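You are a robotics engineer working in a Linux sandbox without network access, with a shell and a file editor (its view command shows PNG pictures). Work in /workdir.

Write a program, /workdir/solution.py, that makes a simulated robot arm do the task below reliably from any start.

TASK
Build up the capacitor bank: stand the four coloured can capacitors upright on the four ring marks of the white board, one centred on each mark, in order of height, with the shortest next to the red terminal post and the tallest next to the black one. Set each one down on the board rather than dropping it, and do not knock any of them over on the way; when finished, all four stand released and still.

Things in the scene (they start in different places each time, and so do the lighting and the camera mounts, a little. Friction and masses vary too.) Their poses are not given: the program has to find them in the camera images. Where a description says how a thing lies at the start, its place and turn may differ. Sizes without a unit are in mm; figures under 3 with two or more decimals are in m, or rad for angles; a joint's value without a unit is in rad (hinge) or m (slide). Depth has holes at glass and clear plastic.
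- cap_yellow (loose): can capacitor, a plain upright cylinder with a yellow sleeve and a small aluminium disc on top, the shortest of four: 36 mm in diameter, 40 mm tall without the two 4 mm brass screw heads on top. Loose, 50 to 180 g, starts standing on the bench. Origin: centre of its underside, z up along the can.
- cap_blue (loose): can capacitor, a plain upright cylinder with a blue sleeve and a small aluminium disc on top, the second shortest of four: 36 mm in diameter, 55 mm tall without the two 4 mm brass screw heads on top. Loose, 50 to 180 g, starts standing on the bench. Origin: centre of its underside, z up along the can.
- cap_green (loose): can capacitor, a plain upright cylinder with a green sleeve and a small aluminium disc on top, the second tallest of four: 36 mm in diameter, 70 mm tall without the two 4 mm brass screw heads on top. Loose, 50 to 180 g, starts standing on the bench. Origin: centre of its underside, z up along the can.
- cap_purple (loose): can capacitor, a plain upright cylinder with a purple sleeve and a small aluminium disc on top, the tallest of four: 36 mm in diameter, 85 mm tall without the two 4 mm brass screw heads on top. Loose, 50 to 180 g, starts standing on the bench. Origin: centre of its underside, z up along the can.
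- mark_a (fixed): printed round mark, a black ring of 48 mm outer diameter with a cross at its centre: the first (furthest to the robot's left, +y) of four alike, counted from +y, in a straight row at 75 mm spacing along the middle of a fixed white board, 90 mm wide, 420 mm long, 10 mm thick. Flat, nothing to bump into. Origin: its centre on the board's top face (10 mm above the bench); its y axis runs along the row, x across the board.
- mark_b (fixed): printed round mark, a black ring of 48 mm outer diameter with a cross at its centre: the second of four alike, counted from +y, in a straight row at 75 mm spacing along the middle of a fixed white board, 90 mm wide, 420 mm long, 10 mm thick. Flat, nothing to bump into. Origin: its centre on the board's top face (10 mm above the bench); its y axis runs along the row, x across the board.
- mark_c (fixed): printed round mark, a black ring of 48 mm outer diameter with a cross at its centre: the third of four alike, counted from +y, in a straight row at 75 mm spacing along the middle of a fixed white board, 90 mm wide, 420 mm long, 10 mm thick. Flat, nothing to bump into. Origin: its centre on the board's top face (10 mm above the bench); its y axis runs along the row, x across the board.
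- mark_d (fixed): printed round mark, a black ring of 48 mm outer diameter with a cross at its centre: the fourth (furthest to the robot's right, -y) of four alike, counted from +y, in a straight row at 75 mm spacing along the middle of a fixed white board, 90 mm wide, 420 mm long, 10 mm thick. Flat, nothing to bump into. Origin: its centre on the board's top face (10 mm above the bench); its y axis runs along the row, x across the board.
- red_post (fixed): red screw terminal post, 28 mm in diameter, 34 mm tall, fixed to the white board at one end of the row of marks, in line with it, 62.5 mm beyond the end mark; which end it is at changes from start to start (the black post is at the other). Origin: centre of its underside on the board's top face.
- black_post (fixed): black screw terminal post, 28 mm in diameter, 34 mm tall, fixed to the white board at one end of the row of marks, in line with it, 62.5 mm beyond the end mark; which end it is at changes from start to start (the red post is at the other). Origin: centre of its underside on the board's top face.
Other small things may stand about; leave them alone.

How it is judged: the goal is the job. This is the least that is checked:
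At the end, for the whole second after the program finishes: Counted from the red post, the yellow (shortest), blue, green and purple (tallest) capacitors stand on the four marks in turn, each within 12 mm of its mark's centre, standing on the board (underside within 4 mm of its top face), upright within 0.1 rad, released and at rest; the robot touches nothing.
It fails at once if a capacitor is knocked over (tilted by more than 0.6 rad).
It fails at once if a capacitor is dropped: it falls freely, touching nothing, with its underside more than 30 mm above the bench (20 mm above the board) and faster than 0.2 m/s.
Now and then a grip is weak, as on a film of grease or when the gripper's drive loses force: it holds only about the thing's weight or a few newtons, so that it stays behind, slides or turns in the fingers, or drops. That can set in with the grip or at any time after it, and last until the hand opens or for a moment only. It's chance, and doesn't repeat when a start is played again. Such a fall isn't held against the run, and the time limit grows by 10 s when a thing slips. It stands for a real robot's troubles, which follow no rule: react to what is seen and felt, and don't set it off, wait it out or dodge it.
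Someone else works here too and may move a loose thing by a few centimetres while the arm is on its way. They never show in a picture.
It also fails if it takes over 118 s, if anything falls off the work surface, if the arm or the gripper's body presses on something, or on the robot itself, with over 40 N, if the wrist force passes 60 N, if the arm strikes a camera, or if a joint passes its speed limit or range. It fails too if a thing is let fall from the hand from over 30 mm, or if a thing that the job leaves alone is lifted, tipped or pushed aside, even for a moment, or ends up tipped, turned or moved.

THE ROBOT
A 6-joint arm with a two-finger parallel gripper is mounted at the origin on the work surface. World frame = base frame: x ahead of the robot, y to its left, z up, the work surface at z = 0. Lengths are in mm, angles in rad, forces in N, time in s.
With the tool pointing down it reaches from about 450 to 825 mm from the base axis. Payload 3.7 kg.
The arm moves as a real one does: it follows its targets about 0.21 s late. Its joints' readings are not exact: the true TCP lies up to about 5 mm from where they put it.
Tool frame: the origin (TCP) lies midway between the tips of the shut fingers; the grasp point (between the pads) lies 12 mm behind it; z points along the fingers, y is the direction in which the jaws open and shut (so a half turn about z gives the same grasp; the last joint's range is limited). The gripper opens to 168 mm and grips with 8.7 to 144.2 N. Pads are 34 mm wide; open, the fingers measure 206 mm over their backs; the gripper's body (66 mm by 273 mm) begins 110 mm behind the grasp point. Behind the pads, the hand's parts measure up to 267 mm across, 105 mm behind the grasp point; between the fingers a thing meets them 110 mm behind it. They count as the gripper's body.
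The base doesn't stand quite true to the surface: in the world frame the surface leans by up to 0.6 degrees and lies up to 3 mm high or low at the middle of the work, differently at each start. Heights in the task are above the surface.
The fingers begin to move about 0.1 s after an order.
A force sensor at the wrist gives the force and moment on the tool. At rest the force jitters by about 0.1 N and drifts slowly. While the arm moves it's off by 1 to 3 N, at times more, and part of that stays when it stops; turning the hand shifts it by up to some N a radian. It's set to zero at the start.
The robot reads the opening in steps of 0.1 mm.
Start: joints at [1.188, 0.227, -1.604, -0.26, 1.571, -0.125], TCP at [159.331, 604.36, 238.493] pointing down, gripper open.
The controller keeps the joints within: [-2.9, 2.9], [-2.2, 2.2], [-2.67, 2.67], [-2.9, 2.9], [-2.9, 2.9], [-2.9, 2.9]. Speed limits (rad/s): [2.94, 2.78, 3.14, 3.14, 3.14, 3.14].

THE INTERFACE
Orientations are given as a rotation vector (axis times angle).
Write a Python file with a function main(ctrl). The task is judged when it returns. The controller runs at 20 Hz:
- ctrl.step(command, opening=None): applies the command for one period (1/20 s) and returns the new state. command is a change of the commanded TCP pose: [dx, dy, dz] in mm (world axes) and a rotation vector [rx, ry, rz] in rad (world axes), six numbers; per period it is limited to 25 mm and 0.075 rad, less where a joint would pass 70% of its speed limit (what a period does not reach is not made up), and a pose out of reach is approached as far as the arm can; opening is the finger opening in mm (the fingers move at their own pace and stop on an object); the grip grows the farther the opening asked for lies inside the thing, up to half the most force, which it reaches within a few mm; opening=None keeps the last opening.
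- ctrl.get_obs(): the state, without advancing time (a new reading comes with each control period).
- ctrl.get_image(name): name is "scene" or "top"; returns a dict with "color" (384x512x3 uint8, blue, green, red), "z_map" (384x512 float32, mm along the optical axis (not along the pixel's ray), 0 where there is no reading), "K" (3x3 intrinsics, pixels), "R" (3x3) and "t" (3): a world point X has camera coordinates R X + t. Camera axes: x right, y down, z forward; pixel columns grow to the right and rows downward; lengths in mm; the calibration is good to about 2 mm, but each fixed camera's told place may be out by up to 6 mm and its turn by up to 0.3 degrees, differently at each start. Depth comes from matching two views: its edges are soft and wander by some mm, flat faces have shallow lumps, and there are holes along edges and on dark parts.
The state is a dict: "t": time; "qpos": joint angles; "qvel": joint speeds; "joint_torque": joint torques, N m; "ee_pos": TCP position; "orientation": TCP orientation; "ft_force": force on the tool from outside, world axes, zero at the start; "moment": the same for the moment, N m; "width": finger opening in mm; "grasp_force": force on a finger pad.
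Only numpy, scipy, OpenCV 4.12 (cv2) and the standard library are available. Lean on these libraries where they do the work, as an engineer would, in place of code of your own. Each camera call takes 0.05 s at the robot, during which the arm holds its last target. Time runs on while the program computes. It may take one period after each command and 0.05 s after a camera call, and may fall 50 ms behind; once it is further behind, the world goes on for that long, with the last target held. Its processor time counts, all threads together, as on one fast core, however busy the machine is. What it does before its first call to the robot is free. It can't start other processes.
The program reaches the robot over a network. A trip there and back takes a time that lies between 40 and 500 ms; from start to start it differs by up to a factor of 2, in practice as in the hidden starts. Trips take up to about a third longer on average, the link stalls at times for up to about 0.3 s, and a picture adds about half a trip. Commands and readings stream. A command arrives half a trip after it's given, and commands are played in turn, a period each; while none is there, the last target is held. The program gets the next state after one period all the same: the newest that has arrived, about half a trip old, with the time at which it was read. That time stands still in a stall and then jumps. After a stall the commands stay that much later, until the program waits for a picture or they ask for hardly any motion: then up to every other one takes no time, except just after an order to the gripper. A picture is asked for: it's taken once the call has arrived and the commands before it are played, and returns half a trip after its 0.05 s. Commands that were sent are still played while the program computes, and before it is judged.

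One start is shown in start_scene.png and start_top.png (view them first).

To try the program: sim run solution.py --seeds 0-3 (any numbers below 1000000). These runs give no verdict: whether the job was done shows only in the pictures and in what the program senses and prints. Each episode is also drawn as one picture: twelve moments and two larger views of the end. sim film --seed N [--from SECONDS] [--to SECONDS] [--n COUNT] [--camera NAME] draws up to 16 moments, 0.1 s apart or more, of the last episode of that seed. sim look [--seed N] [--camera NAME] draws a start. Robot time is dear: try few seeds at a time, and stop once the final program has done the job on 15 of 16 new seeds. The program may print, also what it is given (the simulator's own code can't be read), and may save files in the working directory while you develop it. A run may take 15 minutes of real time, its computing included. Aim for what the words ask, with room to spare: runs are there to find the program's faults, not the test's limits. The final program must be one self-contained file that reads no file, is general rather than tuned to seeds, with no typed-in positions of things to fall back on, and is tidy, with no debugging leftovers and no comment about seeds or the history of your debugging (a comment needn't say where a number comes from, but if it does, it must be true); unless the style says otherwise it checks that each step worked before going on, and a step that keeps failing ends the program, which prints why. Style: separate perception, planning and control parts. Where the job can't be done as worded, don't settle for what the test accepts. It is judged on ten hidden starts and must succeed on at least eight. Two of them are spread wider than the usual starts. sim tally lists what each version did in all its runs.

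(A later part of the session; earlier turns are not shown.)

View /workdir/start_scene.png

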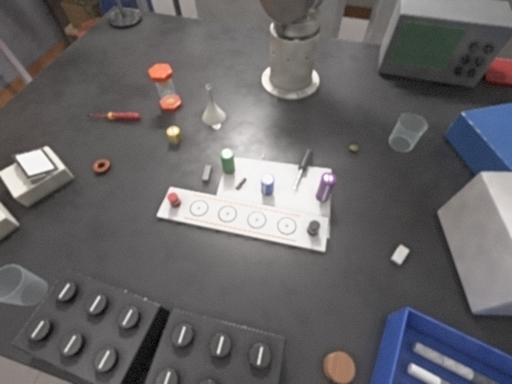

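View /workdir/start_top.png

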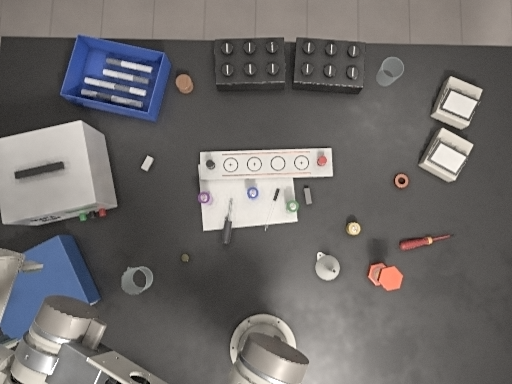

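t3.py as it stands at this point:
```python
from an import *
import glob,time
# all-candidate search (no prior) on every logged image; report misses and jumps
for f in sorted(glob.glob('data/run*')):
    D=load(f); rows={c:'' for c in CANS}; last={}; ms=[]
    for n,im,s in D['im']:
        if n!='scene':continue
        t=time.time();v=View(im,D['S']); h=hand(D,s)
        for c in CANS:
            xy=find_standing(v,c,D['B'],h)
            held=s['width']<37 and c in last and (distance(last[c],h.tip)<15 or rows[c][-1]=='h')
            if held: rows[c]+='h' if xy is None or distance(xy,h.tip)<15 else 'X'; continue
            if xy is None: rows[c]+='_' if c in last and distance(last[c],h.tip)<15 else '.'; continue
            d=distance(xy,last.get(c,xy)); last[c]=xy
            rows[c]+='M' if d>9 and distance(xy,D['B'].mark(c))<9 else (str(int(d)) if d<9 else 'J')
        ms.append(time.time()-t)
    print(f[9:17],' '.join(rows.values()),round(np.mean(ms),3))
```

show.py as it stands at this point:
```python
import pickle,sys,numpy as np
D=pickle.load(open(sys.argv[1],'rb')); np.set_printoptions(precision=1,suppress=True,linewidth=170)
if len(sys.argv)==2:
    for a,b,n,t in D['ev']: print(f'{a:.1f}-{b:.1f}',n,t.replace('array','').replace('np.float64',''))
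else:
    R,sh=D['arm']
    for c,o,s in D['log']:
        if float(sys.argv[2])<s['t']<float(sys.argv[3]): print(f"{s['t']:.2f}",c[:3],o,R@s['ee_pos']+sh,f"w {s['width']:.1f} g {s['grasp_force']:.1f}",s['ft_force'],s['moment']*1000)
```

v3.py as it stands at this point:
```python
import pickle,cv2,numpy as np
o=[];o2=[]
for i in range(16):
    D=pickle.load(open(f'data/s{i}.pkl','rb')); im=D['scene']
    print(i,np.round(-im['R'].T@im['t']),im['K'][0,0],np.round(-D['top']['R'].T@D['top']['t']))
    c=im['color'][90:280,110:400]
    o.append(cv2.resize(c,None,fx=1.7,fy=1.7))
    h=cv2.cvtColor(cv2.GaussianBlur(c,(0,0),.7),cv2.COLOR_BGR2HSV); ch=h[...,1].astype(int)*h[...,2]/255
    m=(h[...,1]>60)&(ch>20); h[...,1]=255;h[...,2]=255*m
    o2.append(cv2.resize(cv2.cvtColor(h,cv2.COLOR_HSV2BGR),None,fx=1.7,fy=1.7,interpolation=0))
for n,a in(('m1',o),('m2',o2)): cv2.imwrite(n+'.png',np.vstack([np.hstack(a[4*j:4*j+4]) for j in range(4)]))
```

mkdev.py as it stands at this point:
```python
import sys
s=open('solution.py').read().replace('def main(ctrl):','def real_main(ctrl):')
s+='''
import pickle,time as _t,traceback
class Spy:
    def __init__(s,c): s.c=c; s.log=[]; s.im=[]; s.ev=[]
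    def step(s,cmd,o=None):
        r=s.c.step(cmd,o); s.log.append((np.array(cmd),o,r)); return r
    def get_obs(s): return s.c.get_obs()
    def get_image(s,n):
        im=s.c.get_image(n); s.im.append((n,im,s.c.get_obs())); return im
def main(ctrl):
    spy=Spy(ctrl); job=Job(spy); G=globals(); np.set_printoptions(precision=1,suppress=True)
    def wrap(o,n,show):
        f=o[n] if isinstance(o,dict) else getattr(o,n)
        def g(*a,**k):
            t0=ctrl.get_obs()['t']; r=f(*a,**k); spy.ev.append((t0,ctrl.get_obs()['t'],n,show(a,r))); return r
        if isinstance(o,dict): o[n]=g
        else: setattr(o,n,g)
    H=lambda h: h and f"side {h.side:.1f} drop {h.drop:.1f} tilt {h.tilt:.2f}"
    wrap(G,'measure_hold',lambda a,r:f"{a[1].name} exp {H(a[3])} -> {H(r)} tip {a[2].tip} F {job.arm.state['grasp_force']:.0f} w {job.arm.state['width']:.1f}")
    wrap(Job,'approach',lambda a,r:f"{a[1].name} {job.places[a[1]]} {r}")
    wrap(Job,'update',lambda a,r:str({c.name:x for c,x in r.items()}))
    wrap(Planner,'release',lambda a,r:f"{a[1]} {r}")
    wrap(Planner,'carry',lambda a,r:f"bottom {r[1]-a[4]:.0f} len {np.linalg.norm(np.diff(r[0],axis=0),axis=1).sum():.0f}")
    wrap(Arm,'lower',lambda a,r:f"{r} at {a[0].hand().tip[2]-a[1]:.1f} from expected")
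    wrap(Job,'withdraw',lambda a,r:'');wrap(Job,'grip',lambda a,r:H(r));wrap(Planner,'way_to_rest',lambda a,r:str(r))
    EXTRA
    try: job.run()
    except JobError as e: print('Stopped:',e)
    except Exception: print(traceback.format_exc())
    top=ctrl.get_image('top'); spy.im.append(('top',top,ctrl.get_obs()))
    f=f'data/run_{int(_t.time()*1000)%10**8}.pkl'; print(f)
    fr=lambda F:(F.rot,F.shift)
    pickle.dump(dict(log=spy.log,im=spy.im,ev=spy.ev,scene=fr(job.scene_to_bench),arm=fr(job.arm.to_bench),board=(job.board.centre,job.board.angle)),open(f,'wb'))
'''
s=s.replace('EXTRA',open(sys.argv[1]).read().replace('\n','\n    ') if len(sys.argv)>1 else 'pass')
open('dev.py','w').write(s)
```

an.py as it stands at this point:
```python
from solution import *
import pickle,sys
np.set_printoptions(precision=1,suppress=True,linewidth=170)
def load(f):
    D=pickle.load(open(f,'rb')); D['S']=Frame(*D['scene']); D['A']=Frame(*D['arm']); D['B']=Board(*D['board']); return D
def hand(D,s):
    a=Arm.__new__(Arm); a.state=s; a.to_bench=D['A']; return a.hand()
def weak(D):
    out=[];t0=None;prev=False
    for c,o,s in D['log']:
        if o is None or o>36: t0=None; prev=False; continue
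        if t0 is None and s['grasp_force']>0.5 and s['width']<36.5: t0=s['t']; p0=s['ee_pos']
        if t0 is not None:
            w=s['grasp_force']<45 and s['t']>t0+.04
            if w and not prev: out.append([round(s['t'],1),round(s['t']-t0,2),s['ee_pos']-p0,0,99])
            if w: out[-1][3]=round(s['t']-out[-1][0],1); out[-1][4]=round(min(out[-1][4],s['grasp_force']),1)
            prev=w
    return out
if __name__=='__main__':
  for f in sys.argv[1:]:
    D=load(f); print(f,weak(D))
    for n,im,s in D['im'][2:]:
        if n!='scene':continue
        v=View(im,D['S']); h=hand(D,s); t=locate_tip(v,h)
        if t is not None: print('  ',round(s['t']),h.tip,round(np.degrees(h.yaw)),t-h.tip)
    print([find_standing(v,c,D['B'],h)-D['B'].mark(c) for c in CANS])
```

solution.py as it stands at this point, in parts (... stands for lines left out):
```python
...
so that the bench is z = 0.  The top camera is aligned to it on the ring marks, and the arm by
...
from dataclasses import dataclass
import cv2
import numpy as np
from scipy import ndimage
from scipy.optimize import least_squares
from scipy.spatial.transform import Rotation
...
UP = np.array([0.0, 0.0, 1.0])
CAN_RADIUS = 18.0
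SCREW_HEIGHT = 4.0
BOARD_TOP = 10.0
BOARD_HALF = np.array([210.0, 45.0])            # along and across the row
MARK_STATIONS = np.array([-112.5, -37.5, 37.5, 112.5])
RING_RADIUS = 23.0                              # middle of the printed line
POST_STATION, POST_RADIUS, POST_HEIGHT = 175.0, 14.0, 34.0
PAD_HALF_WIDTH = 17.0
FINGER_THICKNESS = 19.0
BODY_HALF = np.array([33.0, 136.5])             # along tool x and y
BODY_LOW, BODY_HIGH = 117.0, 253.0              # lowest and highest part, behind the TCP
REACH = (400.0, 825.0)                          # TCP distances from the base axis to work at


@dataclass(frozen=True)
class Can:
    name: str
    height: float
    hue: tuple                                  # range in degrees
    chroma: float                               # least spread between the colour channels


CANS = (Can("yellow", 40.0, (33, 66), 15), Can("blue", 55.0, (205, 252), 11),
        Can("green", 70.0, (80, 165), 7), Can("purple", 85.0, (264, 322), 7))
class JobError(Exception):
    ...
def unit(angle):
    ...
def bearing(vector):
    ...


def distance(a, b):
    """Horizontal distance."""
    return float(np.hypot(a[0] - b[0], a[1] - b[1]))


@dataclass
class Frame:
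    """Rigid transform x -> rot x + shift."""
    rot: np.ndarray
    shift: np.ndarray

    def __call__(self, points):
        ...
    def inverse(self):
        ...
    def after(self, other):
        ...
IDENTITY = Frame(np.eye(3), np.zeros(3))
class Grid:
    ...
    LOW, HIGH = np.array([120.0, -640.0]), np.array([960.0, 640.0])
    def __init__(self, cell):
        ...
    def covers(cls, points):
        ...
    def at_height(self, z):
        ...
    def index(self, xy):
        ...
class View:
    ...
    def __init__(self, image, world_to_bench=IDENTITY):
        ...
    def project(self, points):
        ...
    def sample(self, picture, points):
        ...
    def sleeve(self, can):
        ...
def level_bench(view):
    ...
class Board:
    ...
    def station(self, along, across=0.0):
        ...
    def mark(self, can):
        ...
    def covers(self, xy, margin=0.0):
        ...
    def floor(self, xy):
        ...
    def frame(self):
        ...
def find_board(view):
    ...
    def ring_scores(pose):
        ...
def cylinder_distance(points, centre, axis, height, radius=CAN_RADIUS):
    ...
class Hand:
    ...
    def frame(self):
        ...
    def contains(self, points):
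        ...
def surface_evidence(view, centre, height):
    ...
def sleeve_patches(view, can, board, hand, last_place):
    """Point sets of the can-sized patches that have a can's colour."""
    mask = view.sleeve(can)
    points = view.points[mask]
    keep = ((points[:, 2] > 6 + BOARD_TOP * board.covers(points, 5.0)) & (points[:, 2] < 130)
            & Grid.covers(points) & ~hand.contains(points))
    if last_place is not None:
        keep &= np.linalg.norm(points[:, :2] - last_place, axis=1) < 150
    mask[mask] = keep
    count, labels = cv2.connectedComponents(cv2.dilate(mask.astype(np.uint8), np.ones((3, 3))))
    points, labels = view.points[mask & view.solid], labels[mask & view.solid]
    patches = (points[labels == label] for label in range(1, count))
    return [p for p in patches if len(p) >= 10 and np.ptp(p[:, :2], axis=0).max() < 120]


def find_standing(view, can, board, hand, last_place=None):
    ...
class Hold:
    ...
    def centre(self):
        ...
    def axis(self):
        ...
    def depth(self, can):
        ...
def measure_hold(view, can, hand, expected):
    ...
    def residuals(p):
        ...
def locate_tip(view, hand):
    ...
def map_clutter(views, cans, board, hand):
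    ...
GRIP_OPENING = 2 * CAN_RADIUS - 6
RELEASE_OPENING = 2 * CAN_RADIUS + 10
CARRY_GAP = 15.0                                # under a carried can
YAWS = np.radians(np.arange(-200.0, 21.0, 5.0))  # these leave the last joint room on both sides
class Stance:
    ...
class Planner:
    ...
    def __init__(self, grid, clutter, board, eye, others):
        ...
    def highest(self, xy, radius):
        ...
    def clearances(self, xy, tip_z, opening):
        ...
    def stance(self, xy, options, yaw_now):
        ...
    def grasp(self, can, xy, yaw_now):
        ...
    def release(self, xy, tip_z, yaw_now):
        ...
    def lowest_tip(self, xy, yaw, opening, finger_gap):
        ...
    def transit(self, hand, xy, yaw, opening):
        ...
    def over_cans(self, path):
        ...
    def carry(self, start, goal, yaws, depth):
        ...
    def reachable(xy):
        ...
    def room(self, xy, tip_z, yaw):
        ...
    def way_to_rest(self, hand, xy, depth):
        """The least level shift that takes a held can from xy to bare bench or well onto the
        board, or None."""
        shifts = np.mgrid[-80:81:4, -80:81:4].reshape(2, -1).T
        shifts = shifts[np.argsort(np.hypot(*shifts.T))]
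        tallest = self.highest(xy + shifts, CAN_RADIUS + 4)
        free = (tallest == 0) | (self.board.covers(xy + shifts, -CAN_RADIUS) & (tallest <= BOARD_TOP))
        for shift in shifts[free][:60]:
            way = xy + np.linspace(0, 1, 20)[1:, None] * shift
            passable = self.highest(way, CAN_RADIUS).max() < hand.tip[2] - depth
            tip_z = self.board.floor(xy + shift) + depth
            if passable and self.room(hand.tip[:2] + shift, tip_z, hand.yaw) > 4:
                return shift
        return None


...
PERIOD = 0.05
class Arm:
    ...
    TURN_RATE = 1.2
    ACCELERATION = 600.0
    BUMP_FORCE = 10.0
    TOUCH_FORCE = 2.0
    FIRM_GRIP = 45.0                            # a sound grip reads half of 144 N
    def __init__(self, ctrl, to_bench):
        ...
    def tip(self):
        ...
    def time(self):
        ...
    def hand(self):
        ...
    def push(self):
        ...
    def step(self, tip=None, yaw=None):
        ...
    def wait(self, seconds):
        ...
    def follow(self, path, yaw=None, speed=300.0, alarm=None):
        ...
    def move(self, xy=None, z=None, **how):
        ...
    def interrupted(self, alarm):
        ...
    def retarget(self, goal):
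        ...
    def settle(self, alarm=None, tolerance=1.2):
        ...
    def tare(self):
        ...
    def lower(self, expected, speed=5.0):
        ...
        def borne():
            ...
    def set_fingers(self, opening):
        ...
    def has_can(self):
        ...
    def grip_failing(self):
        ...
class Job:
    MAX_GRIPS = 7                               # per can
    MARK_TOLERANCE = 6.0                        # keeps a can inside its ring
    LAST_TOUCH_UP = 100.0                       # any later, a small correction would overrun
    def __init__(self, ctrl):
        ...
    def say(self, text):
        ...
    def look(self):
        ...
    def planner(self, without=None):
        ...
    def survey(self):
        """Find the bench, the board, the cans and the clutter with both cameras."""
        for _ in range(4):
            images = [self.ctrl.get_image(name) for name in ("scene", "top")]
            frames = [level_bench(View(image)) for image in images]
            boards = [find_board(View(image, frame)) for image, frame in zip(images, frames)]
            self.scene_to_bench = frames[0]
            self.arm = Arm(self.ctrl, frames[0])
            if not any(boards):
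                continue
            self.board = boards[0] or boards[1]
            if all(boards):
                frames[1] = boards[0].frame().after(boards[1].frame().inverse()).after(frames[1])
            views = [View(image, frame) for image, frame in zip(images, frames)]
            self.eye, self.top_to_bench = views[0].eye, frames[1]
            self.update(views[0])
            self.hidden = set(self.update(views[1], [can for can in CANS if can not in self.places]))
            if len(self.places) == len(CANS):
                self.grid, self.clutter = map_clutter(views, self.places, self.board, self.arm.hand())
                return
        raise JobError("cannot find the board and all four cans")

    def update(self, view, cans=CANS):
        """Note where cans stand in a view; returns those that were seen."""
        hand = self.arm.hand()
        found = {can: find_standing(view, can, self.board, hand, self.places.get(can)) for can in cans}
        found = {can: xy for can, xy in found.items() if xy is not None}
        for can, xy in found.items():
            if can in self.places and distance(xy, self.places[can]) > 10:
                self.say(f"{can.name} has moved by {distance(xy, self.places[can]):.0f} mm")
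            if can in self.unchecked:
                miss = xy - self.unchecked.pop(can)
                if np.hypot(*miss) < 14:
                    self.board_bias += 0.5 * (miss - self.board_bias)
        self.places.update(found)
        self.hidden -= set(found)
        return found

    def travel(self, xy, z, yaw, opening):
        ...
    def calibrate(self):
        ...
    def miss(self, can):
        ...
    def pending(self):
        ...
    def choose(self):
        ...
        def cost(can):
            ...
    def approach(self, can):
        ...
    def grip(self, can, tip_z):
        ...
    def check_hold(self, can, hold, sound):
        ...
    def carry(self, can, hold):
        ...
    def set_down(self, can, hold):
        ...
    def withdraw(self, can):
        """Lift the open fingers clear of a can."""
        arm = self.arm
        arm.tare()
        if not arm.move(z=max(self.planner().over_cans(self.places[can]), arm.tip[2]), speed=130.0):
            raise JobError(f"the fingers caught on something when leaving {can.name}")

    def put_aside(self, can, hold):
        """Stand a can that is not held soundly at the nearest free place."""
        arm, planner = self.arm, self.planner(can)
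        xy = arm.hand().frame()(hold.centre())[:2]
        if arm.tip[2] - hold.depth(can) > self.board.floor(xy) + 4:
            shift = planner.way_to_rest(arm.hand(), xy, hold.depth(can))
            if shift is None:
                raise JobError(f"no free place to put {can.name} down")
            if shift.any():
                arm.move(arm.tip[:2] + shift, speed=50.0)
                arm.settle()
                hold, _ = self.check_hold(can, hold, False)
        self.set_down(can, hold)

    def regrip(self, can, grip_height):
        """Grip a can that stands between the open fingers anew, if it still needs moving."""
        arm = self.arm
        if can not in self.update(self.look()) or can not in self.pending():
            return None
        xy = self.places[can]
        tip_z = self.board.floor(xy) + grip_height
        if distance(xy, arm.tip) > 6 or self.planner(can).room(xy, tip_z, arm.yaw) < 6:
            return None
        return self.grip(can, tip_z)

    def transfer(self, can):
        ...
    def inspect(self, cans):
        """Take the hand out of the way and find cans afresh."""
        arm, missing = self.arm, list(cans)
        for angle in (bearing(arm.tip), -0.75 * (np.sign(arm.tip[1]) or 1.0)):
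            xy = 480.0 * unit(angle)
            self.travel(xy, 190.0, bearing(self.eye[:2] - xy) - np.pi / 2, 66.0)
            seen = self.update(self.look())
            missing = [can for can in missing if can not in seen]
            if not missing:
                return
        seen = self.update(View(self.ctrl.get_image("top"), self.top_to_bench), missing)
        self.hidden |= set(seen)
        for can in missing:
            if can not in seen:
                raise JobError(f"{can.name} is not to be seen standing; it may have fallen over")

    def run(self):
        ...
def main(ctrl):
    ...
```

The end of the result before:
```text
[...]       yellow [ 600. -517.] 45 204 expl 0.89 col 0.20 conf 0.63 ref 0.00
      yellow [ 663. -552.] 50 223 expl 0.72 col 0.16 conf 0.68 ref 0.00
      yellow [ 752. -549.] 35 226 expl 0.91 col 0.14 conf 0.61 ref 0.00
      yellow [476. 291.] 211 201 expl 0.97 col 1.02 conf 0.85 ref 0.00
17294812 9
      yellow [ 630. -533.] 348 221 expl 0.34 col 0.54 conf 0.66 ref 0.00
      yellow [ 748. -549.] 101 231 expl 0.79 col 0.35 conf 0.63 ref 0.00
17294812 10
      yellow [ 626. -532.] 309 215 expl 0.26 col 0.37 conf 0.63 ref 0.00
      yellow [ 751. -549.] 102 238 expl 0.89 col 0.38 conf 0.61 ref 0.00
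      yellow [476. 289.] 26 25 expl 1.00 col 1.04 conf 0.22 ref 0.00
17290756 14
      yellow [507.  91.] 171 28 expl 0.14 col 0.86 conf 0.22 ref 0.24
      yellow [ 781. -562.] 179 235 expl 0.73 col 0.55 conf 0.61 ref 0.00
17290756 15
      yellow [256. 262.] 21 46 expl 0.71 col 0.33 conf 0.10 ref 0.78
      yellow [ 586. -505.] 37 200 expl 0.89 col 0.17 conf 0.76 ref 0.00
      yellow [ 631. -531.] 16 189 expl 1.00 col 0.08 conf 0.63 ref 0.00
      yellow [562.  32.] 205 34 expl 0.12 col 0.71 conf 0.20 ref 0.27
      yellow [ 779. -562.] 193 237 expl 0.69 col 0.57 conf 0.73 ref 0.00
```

```bash
cd /workdir; python3 - <<'E'
s=open('solution.py').read()
def rep(a,b):
    global s
    assert s.count(a)==1,(s.count(a),a); s=s.replace(a,b)
def between(a,b,new):
    global s
    i=s.index(a); j=s.index(b,i); s=s[:i]+new+s[j:]
between("    patches = (points[labels","@dataclass\nclass Hold",'''    for label in np.flatnonzero(np.bincount(labels, minlength=count) >= 10):
        patch = points[labels == label]
        core = np.linalg.norm(patch[:, :2] - np.median(patch[:, :2], 0), axis=1) < 45
        if core.mean() > 0.7:
            yield patch[core]


def fit_from_aside(view, near, patch, can, floor):
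    """Place and score of a can from a cylinder fitted to its near side and top, or None."""
    xy = np.median(patch, 0)[:2]
    xy = xy + 0.5 * CAN_RADIUS * unit(bearing(xy - view.eye[:2]))
    for margin in (10, 6):
        own = near[np.linalg.norm(near[:, :2] - xy, axis=1) < CAN_RADIUS + margin]
        if len(own) < 25:
            return None
        xy = least_squares(
            lambda p: cylinder_distance(own, np.append(p, floor + can.height / 2), UP, can.height),
            xy, loss="cauchy", f_scale=2.0, max_nfev=15).x
    centre = np.append(xy, floor + can.height / 2)
    explained = abs(cylinder_distance(patch, centre, UP, can.height)) < 5
    coloured = explained.sum() / len(own)
    confirmed, refuted = surface_evidence(view, centre, can.height)
    if explained.mean() > 0.7 and coloured > 0.15 and confirmed > 0.3 and refuted < 0.15:
        return xy, coloured + confirmed - 2 * refuted
    return None


def fit_from_above(view, near, patch, can, floor):
    """Place and score of a can from its top face alone, or None."""
    xy = np.median(patch, 0)[:2]
    level = near[abs(near[:, 2] - floor - can.height) < 7, :2]
    for _ in range(3):
        top = level[np.linalg.norm(level - xy, axis=1) < CAN_RADIUS + 8]
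        if len(top) < 25:
            return None
        xy = top.mean(0)
    return xy, len(top)


def find_standing(view, can, board, hand, last_place=None, fit=fit_from_aside):
    """Where a can stands upright on the bench or the board, or None.  The colour tells which can
    it is and the depth where it is."""
    found = []
    cloud = view.points[view.solid & (view.points[..., 2] > 7) & (view.points[..., 2] < 110)]
    for patch in sleeve_patches(view, can, board, hand, last_place):
        middle = np.median(patch, 0)[:2]
        floor = board.floor(middle)
        near = cloud[np.linalg.norm(cloud[:, :2] - middle, axis=1) < 60]
        near = near[(near[:, 2] > 7 + BOARD_TOP * board.covers(near, 5.0))
                    & (near[:, 2] < floor + can.height + 7) & ~hand.contains(near)]
        result = fit(view, near, patch, can, floor)
        if result is not None:
            # A can stands free, unlike the side of a larger thing of the same colour.
            upper = near[near[:, 2] > floor + 0.7 * can.height]
            gap = np.linalg.norm(upper[:, :2] - result[0], axis=1) - CAN_RADIUS
            if ((gap > 8) & (gap < 18)).sum() <= 0.2 * (gap < 8).sum():
                found.append(result)
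    return max(found, key=lambda result: result[1])[0] if found else None


''')
rep('''    def update(self, view, cans=CANS):
        """Note where cans stand in a view; returns those that were seen."""
        hand = self.arm.hand()
        found = {can: find_standing(view, can, self.board, hand, self.places.get(can)) for can in cans}
''','''    def update(self, view, cans=CANS, fit=fit_from_aside):
        """Note where cans stand in a view; returns those that were seen."""
        found = {can: find_standing(view, can, self.board, self.arm.hand(), self.places.get(can), fit)
                 for can in cans}
''')
rep("            self.hidden = set(self.update(views[1], [can for can in CANS if can not in self.places]))\n",
"            missing = [can for can in CANS if can not in self.places]\n            self.hidden = set(self.update(views[1], missing, fit_from_above))\n")
rep('''        seen = self.update(View(self.ctrl.get_image("top"), self.top_to_bench), missing)
''','''        view = View(self.ctrl.get_image("top"), self.top_to_bench)
        seen = self.update(view, missing, fit_from_above)
''')
open('solution.py','w').write(s)
E
python3 t3.py; cat > t5.py <<'E'
from an import *
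for i in range(16):
    D=pickle.load(open(f'data/s{i}.pkl','rb')); h=Hand(np.array([159,604,238.]),0,168)
    F={n:level_bench(View(D[n])) for n in D}; B={n:find_board(View(D[n],F[n])) for n in D}
    F['top']=B['scene'].frame().after(B['top'].frame().inverse()).after(F['top'])
    r=[[find_standing(View(D[n],F[n]),c,B['scene'],h,None,f) for n,f in(('scene',fit_from_aside),('top',fit_from_above))] for c in CANS]
    print(i,[('noS' if a is None else 'noT' if b is None else round(distance(a,b),1)) for a,b in r])
E
python3 t5.py
```

```text
16939669 0.10hhhM001110110111100 0....221001.2....11hhhM 000000.00hhhM1100000001 00000000001100hhhM00000 0.043
16994703 0J01hhhM100001101110000 0.10111100..11hhhM11110 001000.11hhhM110.100121 0.001101000....1110hhhM 0.044
17002807 01.......1121112...0011hhhM 0.1.021.2011100012hhhM00012 0011000111.30hhhM0010001000 0.01h100hhhM000.10000000000 0.034
17059318 0J11hhM1111001000000010100 0.002122hhhM11101021100010 01....1001010h110hhhM01001 0.1000...1101010111.10hhhM 0.033
17060955 0011hhhM01100000000001000000122 0.....20100.00000100012..01hhhM 02211110111.01h100h100hhhM100.0 011100001hhhM00000000010.1011.1 0.039
17117051 011110111hhhM00000010100121 01100000101110hhhM000110221 0000hhhM00..0010.1010101100 0..0...1111.1011.11h312hhhM 0.045
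17290756 0J021001210100hhhM10000 0001010010000111001hhhM 0122hhhM1000200..010..1 0.010..01hhhM001.101..1 0.047
17292884 000000111hhhM101.1201.01 01111010.1100210001hhhM1 0.11hhhM00011000.0000110 0......010..0_hhhM010000 0.04
17294812 010111010J3J01110000hhhM 0......10000.02hhhM11011 0111210000hhhM0100000000 0..00hhhM021000000100001 0.047
17296295 0J1211.01hhhM100100.1110.0 00110201011.12h00hhhM100.0 010010.220000111001000hhhM 0.10hhhM000000110000000000 0.049
0 [1.8, 0.2, 3.4, 4.8]
1 [2.3, 5.2, 2.7, 3.9]
2 [7.1, 6.4, 1.5, 5.8]
3 [1.0, 7.5, 2.3, 1.9]
4 [0.8, 2.9, 3.7, 4.1]
5 [0.9, 4.0, 1.3, 2.4]
6 [4.0, 4.3, 2.9, 2.8]
7 [2.4, 2.2, 4.2, 5.0]
8 [0.7, 4.0, 5.4, 4.7]
9 [2.2, 1.0, 3.6, 3.9]
10 [2.8, 8.5, 6.1, 5.0]
11 [0.4, 2.4, 1.8, 2.5]
12 [7.8, 4.1, 1.8, 1.1]
13 [4.9, 6.2, 5.3, 4.3]
14 [8.3, 4.4, 2.0, 1.9]
15 [1.7, 3.8, 1.3, 2.8]
```

```bash
cd /workdir; cat > x_slip.txt <<'E'
inj=dict(n=0,on=0,done=0,armed=True); raw=spy.step
def step(cmd,o=None):
    if o is not None and o>40:
        if inj['on']: inj['on']=0; inj['armed']=False
        inj['n']=0
    if o is not None and o>60 and not inj['armed']: inj['armed']=True
    if o==GRIP_OPENING and inj['armed'] and not inj['on'] and np.hypot(cmd[0],cmd[1])>4.5:
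        inj['n']+=1
        if inj['n']==8: inj['on']=1; inj['done']+=1; print('inject',inj['done'],ctrl.get_obs()['t'],'dir-yaw',round(np.degrees(bearing(cmd)-job.arm.yaw))%180)
    if inj['on']:
        inj['on']+=1
        if inj['done']!=3 or inj['on']<6: o=36.15
    return raw(cmd,o)
spy.step=step
E
python3 mkdev.py x_slip.txt; sim run dev.py --seeds 9-10 | tee last.txt
```

```text
seed 9: stopped at 122.91 s: the program stopped with an error, or used up its computing time (122.91 s, 1.99 s of it while the program computed)
  peaks (forces smoothed over 0.04 s; joint_speed as a share of its limit): {'wrist_N': 13.87, 'joint_speed': 0.49}; upsets: ['cap_yellow was moved 22 mm at 46.9 s']
  printed:
    Traceback (most recent call last):
      File "/workdir/dev.py", line 1087, in main
        pickle.dump(dict(log=spy.log,im=spy.im,ev=spy.ev,scene=fr(job.scene_to_bench),arm=fr(job.arm.to_bench),board=(job.board.centre,job.board.angle)),open(f,'wb'))
        ~~~~~~~~~~~^^^^^^^^^^^^^^^^^^^^^^^^^^^^^^^^^^^^^^^^^^^^^^^^^^^^^^^^^^^^^^^^^^^^^^^^^^^^^^^^^^^^^^^^^^^^^^^^^^^^^^^^^^^^^^^^^^^^^^^^^^^^^^^^^^^^^^^^^^^^^^^^^^^
    OSError: [Errno 27] File too large
      5.2 s  camera and arm differ by [-4.8  4.   3.6] mm
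    inject 1 11.3 dir-yaw 106
     12.4 s  purple is not held soundly
    inject 2 20.9917 dir-yaw 110
     22.4 s  purple is not held soundly
    inject 3 32.3583 dir-yaw 111
     33.4 s  purple is not held soundly
     45.6 s  purple set down on its mark
     48.7 s  yellow has moved by 22 mm
    inject 4 53.7583 dir-yaw 80
     54.9 s  blue is not held soundly
     62.5 s  blue is not held soundly
     66.9 s  blue is not held soundly
    inject 5 72.6667 dir-yaw 42
     74.0 s  blue is not held soundly
    inject 6 81.9 dir-yaw 32
     83.1 s  blue is not held soundly
     94.1 s  blue set down on its mark
    inject 7 101.1583 dir-yaw 123
    102.0 s  green is not held soundly
    114.6 s  green set down on its mark
    inject 8 121.875 dir-yaw 50
    122.7 s  yellow is not held soundly
    Stopped: no free place to put yellow down
    data/run_17505670.pkl
seed 10: stopped at 132.81 s: the program stopped with an error, or used up its computing time (132.81 s, 1.8 s of it while the program computed)
  peaks (forces smoothed over 0.04 s; joint_speed as a share of its limit): {'wrist_N': 18.27, 'joint_speed': 0.47}
  printed:
    Traceback (most recent call last):
      File "/workdir/dev.py", line 1087, in main
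        pickle.dump(dict(log=spy.log,im=spy.im,ev=spy.ev,scene=fr(job.scene_to_bench),arm=fr(job.arm.to_bench),board=(job.board.centre,job.board.angle)),open(f,'wb'))
        ~~~~~~~~~~~^^^^^^^^^^^^^^^^^^^^^^^^^^^^^^^^^^^^^^^^^^^^^^^^^^^^^^^^^^^^^^^^^^^^^^^^^^^^^^^^^^^^^^^^^^^^^^^^^^^^^^^^^^^^^^^^^^^^^^^^^^^^^^^^^^^^^^^^^^^^^^^^^^^
    OSError: [Errno 27] File too large
      5.4 s  camera and arm differ by [-1.8  2.7  4.2] mm
    inject 1 12.125 dir-yaw 6
     13.2 s  yellow is not held soundly
    inject 2 24.1 dir-yaw 2
     25.2 s  yellow is not held soundly
     34.5 s  yellow set down on its mark
    inject 3 41.1667 dir-yaw 107
     42.1 s  purple is not held soundly
     54.4 s  purple set down on its mark
    inject 4 61.7083 dir-yaw 51
     62.7 s  green is not held soundly
    inject 5 71.2917 dir-yaw 54
     72.5 s  green is not held soundly
     79.7 s  green is not held soundly
     83.1 s  green is not held soundly
    inject 6 87.1917 dir-yaw 47
     88.1 s  green is not held soundly
    103.7 s  green set down on its mark
    110.5 s  blue is not held soundly
    inject 7 115.6667 dir-yaw 125
    116.9 s  blue is not held soundly
    129.8 s  blue set down on its mark
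    132.6 s  done; mm from the marks: yellow 2.1, blue 1.4, green 2.0, purple 3.1
    data/run_17508537.pkl
seed 9 drawn, picture: /workdir/pics/film_29_9.png
seed 10 drawn, picture: /workdir/pics/film_29_10.png
2 run
```

```bash
cd /workdir; rm data/run_17505670.pkl data/run_17508537.pkl; sim film --seed 9 --from 121.5 --to 122.9 --n 8; sim film --seed 9 --from 11.2 --to 17 --n 12; ulimit -f; ls -la data | tail -22 | head -8
```

View /workdir/pics/film_29_9.png

```text
picture: /workdir/pics/part_0_9.png
picture: /workdir/pics/part_1_9.png
unlimited
-rw-r--r-- 1 agent agent 46315240 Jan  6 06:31 run_17060955.pkl
-rw-r--r-- 1 agent agent 40838020 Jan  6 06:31 run_17117051.pkl
-rw-r--r-- 1 agent agent 35121629 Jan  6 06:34 run_17290756.pkl
-rw-r--r-- 1 agent agent 37929403 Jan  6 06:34 run_17292884.pkl
-rw-r--r-- 1 agent agent 36619853 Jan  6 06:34 run_17294812.pkl
-rw-r--r-- 1 agent agent 39366187 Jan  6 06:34 run_17296295.pkl
-rw-r--r-- 1 agent agent  2753476 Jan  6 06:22 s0.pkl
-rw-r--r-- 1 agent agent  2753476 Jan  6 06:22 s1.pkl
```

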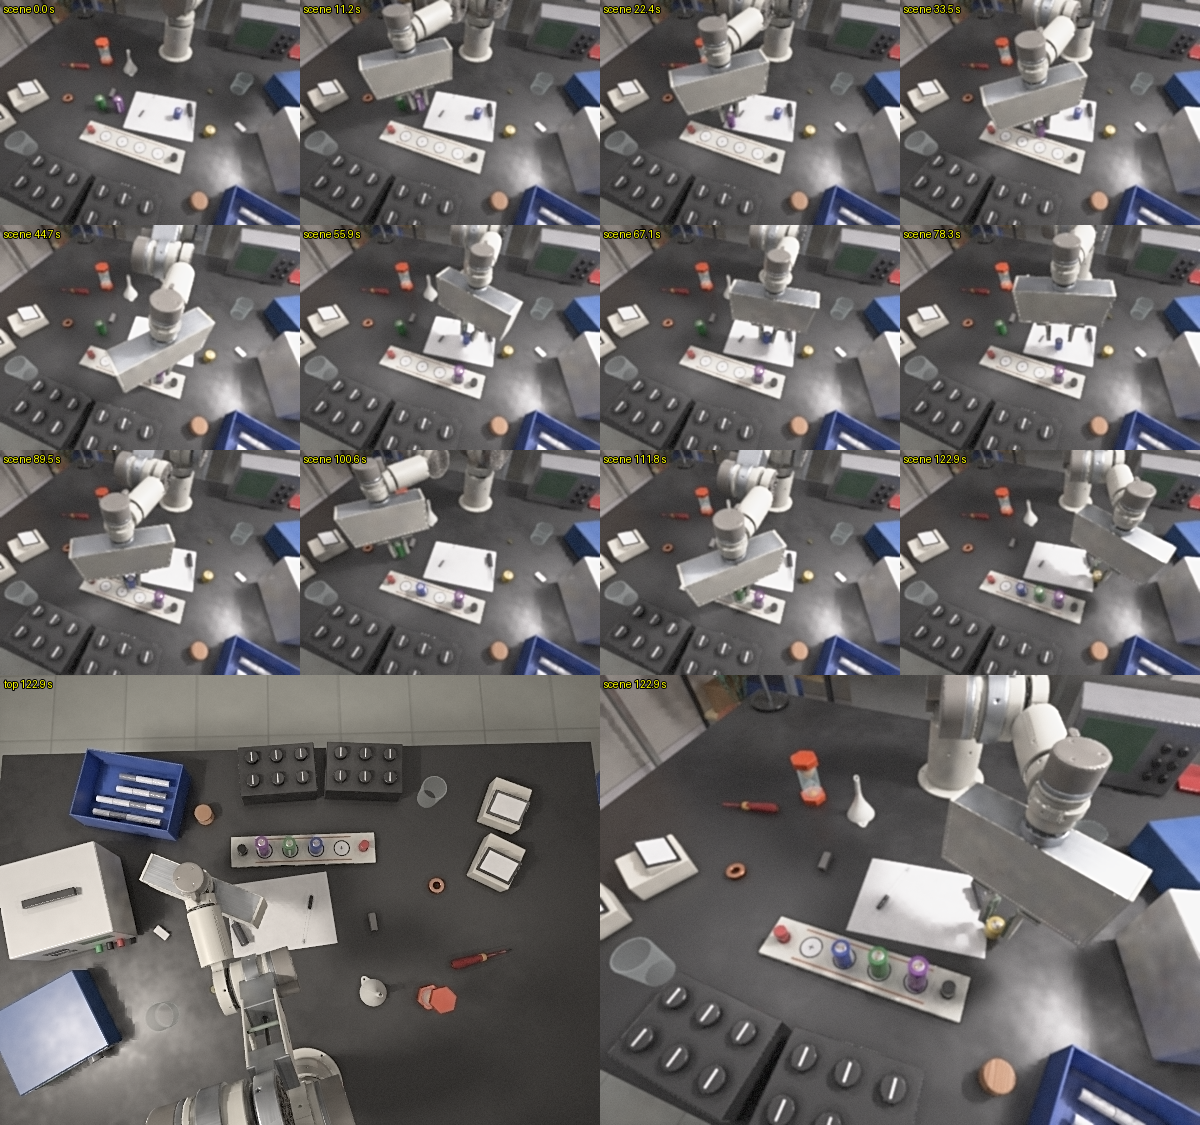

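```bash
cd /workdir; python3 - <<'E'
s=open('solution.py').read()
def rep(a,b):
    global s
    assert s.count(a)==1,(s.count(a),a); s=s.replace(a,b)
def between(a,b,new):
    global s
    i=s.index(a); j=s.index(b,i); s=s[:i]+new+s[j:]
between("    def put_aside","    def regrip",'''    def put_aside(self, can, hold):
        """Stand a can that is not held soundly at the nearest free place, or where it is if it
        has already slid down to the bench."""
        arm = self.arm
        xy = arm.hand().frame()(hold.centre())[:2]
        if arm.tip[2] - hold.depth(can) > self.board.floor(xy) + 6:
            shift = self.planner(can).way_to_rest(arm.hand(), xy, hold.depth(can))
            if shift.any():
                arm.move(arm.tip[:2] + shift, speed=50.0)
                arm.settle()
                hold, _ = self.check_hold(can, hold, False)
        self.set_down(can, hold)

''')
rep('''        board, or None."""
        shifts''','''        board; zero if there is none."""
        shifts''')
rep('''                return shift
        return None''','''                return shift
        return np.zeros(2)''')
rep('''        if distance(xy, arm.tip) > 6 or self.planner(can).room(xy, tip_z, arm.yaw) < 6:
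''','''        across, along, _ = abs(arm.hand().frame().inverse()(np.append(xy, tip_z)))
        if across > 20 or along > 4.5 or self.planner(can).room(xy, tip_z, arm.yaw) < 6:
''')
open('solution.py','w').write(s)
d=open('mkdev.py').read()
d=d.replace("    fr=lambda","    spy.im=[(n,dict(i,z_map=(i['z_map']*10).clip(0,65000).astype(np.uint16)),o) for n,i,o in spy.im[:58]]\n    fr=lambda")
d=d.replace("wrap(Job,'withdraw'","wrap(Planner,'room',lambda a,r:str(r));wrap(Job,'withdraw'")
open('mkdev.py','w').write(d)
d=open('an.py').read()
d=d.replace("; return D\n","\n    for n,i,o in D['im']:\n        if i['z_map'].dtype==np.uint16: i['z_map']=i['z_map'].astype(np.float32)/10\n    return D\n",1)
d=d[:d.index("if __name__")]+"if __name__=='__main__':\n    for f in sys.argv[1:]: print(f,weak(load(f)))\n"
open('an.py','w').write(d)
E
cat > x_slip.txt <<'E'
inj=dict(n=0,on=0,done=[],can=None); raw=spy.step
wrap(Job,'approach',lambda a,r:str(inj.update(can=a[1].name)))
def step(cmd,o=None):
    if o is not None and o>40: inj['on']=0; inj['n']=0
    if o==GRIP_OPENING and inj['can'] not in inj['done'] and np.hypot(cmd[0],cmd[1])>4.5:
        inj['n']+=1
        if inj['n']==(8 if len(inj['done'])%2==0 else 19): inj['on']=1; inj['done'].append(inj['can']); print('inject',inj['can'],ctrl.get_obs()['t'],'dir-yaw',round(np.degrees(bearing(cmd)-job.arm.yaw))%180)
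    if inj['on']:
        inj['on']+=1
        if len(inj['done'])!=3 or inj['on']<6: o=36.15
    return raw(cmd,o)
spy.step=step
E
python3 mkdev.py x_slip.txt; sim run dev.py --seeds 9 | tee last.txt; python3 show.py $(grep -o 'data/run.*pkl' last.txt) | grep -v -e release -e 'carry bot'| cut -c1-170
```

```text
seed 9: ran (106.21 s, 1.52 s of it while the program computed)
  peaks (forces smoothed over 0.04 s; joint_speed as a share of its limit): {'wrist_N': 14.49, 'joint_speed': 0.49}; upsets: ['cap_yellow was moved 22 mm at 37.8 s']
  printed:
      5.2 s  camera and arm differ by [-5.2  4.2  3.6] mm
     10.2 s  purple is not held soundly
    inject purple 13.7917 dir-yaw 106
     14.9 s  purple is not held soundly
     18.9 s  purple is not held soundly
     23.5 s  purple is not held soundly
     36.3 s  purple set down on its mark
     39.6 s  yellow has moved by 22 mm
    inject blue 45.1833 dir-yaw 63
     46.3 s  blue is not held soundly
     57.6 s  blue set down on its mark
    inject green 64.6833 dir-yaw 120
     65.5 s  green is not held soundly
     77.4 s  green set down on its mark
    inject yellow 85.2167 dir-yaw 36
     86.2 s  yellow is not held soundly
    101.7 s  yellow set down on its mark
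    104.7 s  done; mm from the marks: yellow 2.1, blue 2.1, green 0.5, purple 1.2
    data/run_17606940.pkl
seed 9 drawn, picture: /workdir/pics/film_30_9.png
1 run
0.3-0.4 update {'yellow': ([494.7, 277.8]), 'blue': ([455.9, 130.3]), 'green': ([ 523.9, -209.8]), 'purple': ([ 508.9, -124.2])}
0.4-0.4 update {}
5.2-5.2 update {'yellow': ([493.9, 276.5]), 'blue': ([454.6, 131.3])}
7.4-7.4 update {'yellow': ([494.5, 275.6]), 'blue': ([454.6, 130.9]), 'green': ([ 522.4, -209.5]), 'purple': ([ 508.8, -124.8])}
5.3-7.4 approach purple [ 508.8 -124.8] Stance(tip_z=(33.0), yaw=(-0.8726646259971648), opening=66.0, clearance=(18.04896856565781))
5.3-7.4 approach None
9.2-9.2 update {'purple': ([ 509.3, -125.8])}
7.4-9.7 grip side 0.7 drop -8.9 tilt 0.00
10.2-10.2 update {'yellow': ([494.5, 276.7]), 'blue': ([455.1, 129.6]), 'green': ([ 522.6, -208.8])}
10.2-10.2 measure_hold purple exp side 0.7 drop -8.9 tilt 0.00 -> side 0.1 drop -9.8 tilt -0.02 tip [ 508.6 -124.2   34.4] F 29 w 35.5
10.2-10.7 lower True at 0.6 from expected
11.1-11.1 update {'yellow': ([493.4, 276.4]), 'blue': ([454. , 130.7]), 'green': ([ 523.7, -209.3]), 'purple': ([ 509. , -124.3])}
11.1-11.1 room 25.663844359471735
11.6-11.6 update {'purple': ([ 509.3, -123.4])}
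11.1-12.1 grip side -0.2 drop -8.6 tilt 0.00
13.1-13.1 update {'yellow': ([493.8, 275.5]), 'blue': ([454.3, 130.2]), 'green': ([ 522.8, -209.9])}
13.1-13.1 measure_hold purple exp side -0.2 drop -8.6 tilt 0.00 -> side 0.3 drop -9.3 tilt -0.04 tip [ 508.9 -123.7   58.6] F 72 w 35.0
14.9-14.9 update {'yellow': ([494. , 277.4]), 'blue': ([454.9, 130.7]), 'green': ([ 523.5, -209.9])}
14.9-14.9 measure_hold purple exp side -0.2 drop -8.6 tilt 0.00 -> side -8.8 drop 17.2 tilt 0.02 tip [533.8 -84.9  60.3] F 0 w 36.2
14.9-16.3 lower False at -4.0 from expected
16.8-16.8 update {'yellow': ([493.8, 275.4]), 'blue': ([454.5, 129.5]), 'purple': ([539.5, -78.8])}
16.8-16.8 room 40.0
18.1-18.1 update {'purple': ([540.1, -79. ])}
16.8-18.6 grip side 0.3 drop -8.6 tilt 0.00
18.9-18.9 update {'yellow': ([493.1, 277.3]), 'blue': ([455.2, 130.7])}
18.9-18.9 measure_hold purple exp side 0.3 drop -8.6 tilt 0.00 -> side 0.7 drop -9.6 tilt 0.03 tip [539.4 -78.1  33.3] F 4 w 35.9
18.9-20.4 lower False at -3.8 from expected
21.1-21.1 update {'yellow': ([494. , 275.9]), 'blue': ([454.3, 130.5]), 'purple': ([540. , -77.7])}
21.1-21.1 room 40.0
21.9-21.9 update {'purple': ([540.3, -78.6])}
21.1-22.4 grip side 0.8 drop -9.2 tilt 0.00
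23.5-23.5 update {'yellow': ([494.2, 275.9]), 'blue': ([455.4, 129.3])}
23.5-23.5 measure_hold purple exp side 0.8 drop -9.2 tilt 0.00 -> side 0.6 drop -4.9 tilt 0.05 tip [540.1 -76.8  46.1] F 72 w 35.0
23.5-23.5 room 40.0
23.5-23.5 way_to_rest [0 0]
23.5-26.0 lower True at -0.8 from expected
26.6-26.6 update {'yellow': ([494. , 275.9]), 'blue': ([454.1, 131.4]), 'purple': ([540.9, -77.9])}
26.6-26.6 room 40.0
27.6-27.6 update {'purple': ([540.6, -78.7])}
26.6-28.0 grip side 1.2 drop -8.8 tilt 0.00
28.9-28.9 update {'yellow': ([494.5, 276.8]), 'blue': ([454.4, 130.6])}
28.9-28.9 measure_hold purple exp side 1.2 drop -8.8 tilt 0.00 -> side 0.1 drop -9.3 tilt 0.01 tip [540.8 -77.5  58.5] F 72 w 35.0
30.4-30.4 update {'yellow': ([494.5, 277. ]), 'blue': ([455.1, 129.6])}
30.4-30.4 measure_hold purple exp side 1.2 drop -8.8 tilt 0.00 -> side 0.8 drop -8.8 tilt 0.04 tip [581.5 -11.1  59.4] F 72 w 35.0
32.5-32.5 update {'yellow': ([494.9, 276.6]), 'green': ([ 522.8, -209.1])}
32.5-32.5 measure_hold purple exp side 1.2 drop -8.8 tilt 0.00 -> side 1.4 drop -9.0 tilt -0.00 tip [653.2 107.   59.6] F 72 w 35.0
32.5-34.9 lower True at -0.2 from expected
35.3-36.3 withdraw 
39.6-39.6 update {'yellow': ([476.2, 265.9]), 'blue': ([454.8, 130.2]), 'green': ([ 522.5, -208.9]), 'purple': ([652.8, 107.7])}
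40.5-40.5 update {'yellow': ([475.7, 265.2]), 'blue': ([454.6, 131.7]), 'green': ([ 522.3, -208.3]), 'purple': ([653.3, 107.4])}
36.4-40.5 approach blue [454.6 131.7] Stance(tip_z=(12.0), yaw=(-2.2689280275926285), opening=66.0, clearance=(16.1253411972214))
36.4-40.5 approach None
42.5-42.5 update {'blue': ([454.3, 130.4])}
40.5-43.0 grip side -0.7 drop -14.9 tilt 0.00
44.0-44.0 update {'yellow': ([476.2, 264.3]), 'green': ([ 521.7, -208.5]), 'purple': ([653. , 108.2])}
44.0-44.0 measure_hold blue exp side -0.7 drop -14.9 tilt 0.00 -> side -0.6 drop -14.9 tilt 0.04 tip [454.2 132.1  37.2] F 72 w 35.0
46.3-46.3 update {'yellow': ([476.9, 264.8]), 'green': ([ 522.8, -209.5]), 'purple': ([653.1, 108.1])}
46.3-46.3 measure_hold blue exp side -0.7 drop -14.9 tilt 0.00 -> side -9.7 drop 11.5 tilt 0.03 tip [513.   53.9  39.4] F 0 w 36.2
46.3-47.6 lower False at -4.0 from expected
48.1-48.1 update {'yellow': ([476.7, 264.9]), 'blue': ([522.,  51.]), 'green': ([ 522.3, -207.8]), 'purple': ([652.3, 107.4])}
48.1-48.1 room 28.94636566359182
49.6-49.6 update {'blue': ([522. ,  51.9])}
48.1-50.0 grip side 0.6 drop -14.6 tilt 0.00
50.9-50.9 update {'yellow': ([476.6, 265.2]), 'green': ([ 522.2, -209.8]), 'purple': ([653.2, 108.6])}
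50.9-50.9 measure_hold blue exp side 0.6 drop -14.6 tilt 0.00 -> side -0.5 drop -14.9 tilt 0.04 tip [522.   51.4  37.8] F 72 w 35.0
52.5-52.5 update {'yellow': ([476. , 265.1]), 'purple': ([652.7, 108.2])}
52.5-52.5 measure_hold blue exp side 0.6 drop -14.6 tilt 0.00 -> side 0.8 drop -14.2 tilt -0.05 tip [581.6   8.9  38.9] F 72 w 35.0
54.1-54.1 update {'yellow': ([476.8, 265.1]), 'purple': ([652.8, 106.2])}
54.1-54.1 measure_hold blue exp side 0.6 drop -14.6 tilt 0.00 -> side 1.5 drop -13.9 tilt 0.00 tip [654.5 -43.6  38.9] F 72 w 35.0
54.1-56.3 lower True at 1.1 from expected
56.7-57.6 withdraw 
60.3-60.3 update {'yellow': ([475.9, 264.5]), 'blue': ([654.8, -44.1]), 'green': ([ 522.9, -209.6]), 'purple': ([652.4, 107.4])}
57.6-60.3 approach green [ 522.9 -209.6] Stance(tip_z=(18.0), yaw=(-0.8726646259971648), opening=66.0, clearance=(19.039840914319495))
57.6-60.3 approach None
62.6-62.6 update {'green': ([ 522.3, -209.4])}
60.3-63.1 grip side 0.7 drop -16.5 tilt 0.00
64.0-64.0 update {'yellow': ([476.9, 265.5]), 'blue': ([654.6, -43.8]), 'purple': ([653. , 107.3])}
64.0-64.0 measure_hold green exp side 0.7 drop -16.5 tilt 0.00 -> side 0.0 drop -17.7 tilt -0.02 tip [ 522.8 -209.1   43.3] F 72 w 35.0
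65.5-65.5 update {'yellow': ([476.1, 265.6]), 'blue': ([654.6, -43.9]), 'purple': ([652.6, 107.1])}
65.5-65.5 measure_hold green exp side 0.7 drop -16.5 tilt 0.00 -> side 2.5 drop 10.0 tilt 0.05 tip [ 537.8 -169.2   44.9] F 72 w 35.0
65.5-66.2 lower True at -1.2 from expected
66.8-66.8 update {'yellow': ([476.3, 266.9]), 'blue': ([654.5, -43.8]), 'green': ([ 537.1, -170.8]), 'purple': ([652.9, 106.2])}
66.8-66.8 room 40.0
68.2-68.2 update {'green': ([ 536.8, -171.2])}
66.8-68.6 grip side 0.9 drop -16.3 tilt 0.00
69.6-69.6 update {'yellow': ([476.4, 265.2]), 'blue': ([654.2, -43.5]), 'purple': ([652.6, 107.8])}
69.6-69.6 measure_hold green exp side 0.9 drop -16.3 tilt 0.00 -> side 1.1 drop -17.7 tilt -0.00 tip [ 537.  -170.3   43.5] F 72 w 35.0
71.6-71.6 update {'yellow': ([476.7, 265.6]), 'blue': ([653.9, -43.6]), 'purple': ([652.9, 107.2])}
71.6-71.6 measure_hold green exp side 0.9 drop -16.3 tilt 0.00 -> side 2.3 drop -16.3 tilt -0.00 tip [582.4 -34.   44.4] F 72 w 35.0
73.4-73.4 update {'yellow': ([476.3, 264.7]), 'purple': ([653.1, 108.2])}
73.4-73.4 measure_hold green exp side 0.9 drop -16.3 tilt 0.00 -> side 1.8 drop -17.2 tilt 0.04 tip [653.5  31.7  44.8] F 72 w 35.0
73.4-75.9 lower True at -0.4 from expected
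76.3-77.4 withdraw 
81.0-81.0 update {'yellow': ([476. , 265.4]), 'blue': ([653.9, -43.2]), 'green': ([653.2,  31.4]), 'purple': ([652.8, 108.3])}
77.4-81.0 approach yellow [476.  265.4] Stance(tip_z=(12.0), yaw=(-2.356194490192345), opening=66.0, clearance=(16.65208967318936))
77.4-81.0 approach None
82.5-82.5 update {'yellow': ([475.7, 265.2])}
81.0-83.0 grip side -0.1 drop -7.4 tilt 0.00
84.0-84.0 update {'blue': ([654.1, -42.3]), 'green': ([653.1,  32. ]), 'purple': ([653.2, 106.4])}
84.0-84.0 measure_hold yellow exp side -0.1 drop -7.4 tilt 0.00 -> side -0.0 drop -8.1 tilt -0.00 tip [475.7 265.8  42.2] F 72 w 35.0
86.2-86.2 update {'blue': ([654.1, -43.1]), 'green': ([652.8,  32.9]), 'purple': ([652.8, 108. ])}
86.2-86.2 measure_hold yellow exp side -0.1 drop -7.4 tilt 0.00 -> side -0.9 drop 23.8 tilt -0.02 tip [513.5 163.7  44.2] F 0 w 36.2
86.2-86.8 lower True at -0.3 from expected
87.4-87.4 update {'yellow': ([514.8, 155.3]), 'blue': ([654.7, -43.4]), 'green': ([653.7,  31.6]), 'purple': ([652.8, 108.2])}
87.5-88.0 withdraw 
88.5-88.5 update {'yellow': ([516.4, 152.3]), 'blue': ([654.5, -42.7]), 'green': ([652.4,  31.9]), 'purple': ([653.4, 107.6])}
90.3-90.3 update {'yellow': ([516.6, 154.2]), 'blue': ([654.2, -43.8]), 'green': ([652.8,  31.2]), 'purple': ([652.8, 106.9])}
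88.5-90.3 approach yellow [516.6 154.2] Stance(tip_z=(12.0), yaw=(-2.0943951023931953), opening=66.0, clearance=(18.44905181123442))
88.5-90.3 approach None
91.9-91.9 update {'yellow': ([516.5, 152.1])}
90.3-92.4 grip side -1.0 drop -7.4 tilt 0.00
93.4-93.4 update {'blue': ([653.9, -44. ]), 'green': ([653.3,  31.2]), 'purple': ([652.7, 107.9])}
93.4-93.4 measure_hold yellow exp side -1.0 drop -7.4 tilt 0.00 -> side -0.0 drop -7.9 tilt -0.05 tip [516.3 154.6  37.3] F 72 w 35.0
96.0-96.0 update {'blue': ([654.8, -42.9]), 'green': ([654.6,  31.3]), 'purple': ([653.1, 107.6])}
96.0-96.0 measure_hold yellow exp side -1.0 drop -7.4 tilt 0.00 -> side 1.3 drop -7.6 tilt -0.02 tip [581.5  -9.3  38.2] F 72 w 35.0
98.0-98.0 update {'blue': ([654.7, -42.3]), 'green': ([653.4,  32.6]), 'purple': ([652.4, 108.2])}
98.0-98.0 measure_hold yellow exp side -1.0 drop -7.4 tilt 0.00 -> side 1.5 drop -5.9 tilt -0.06 tip [ 654.  -119.2   38.6] F 72 w 35.0
98.0-100.2 lower True at 1.7 from expected
100.7-101.7 withdraw 
104.7-104.7 update {'yellow': ([ 654.3, -120.7]), 'blue': ([656.1, -44.3]), 'green': ([652.7,  31.5]), 'purple': ([653.2, 107. ])}
```

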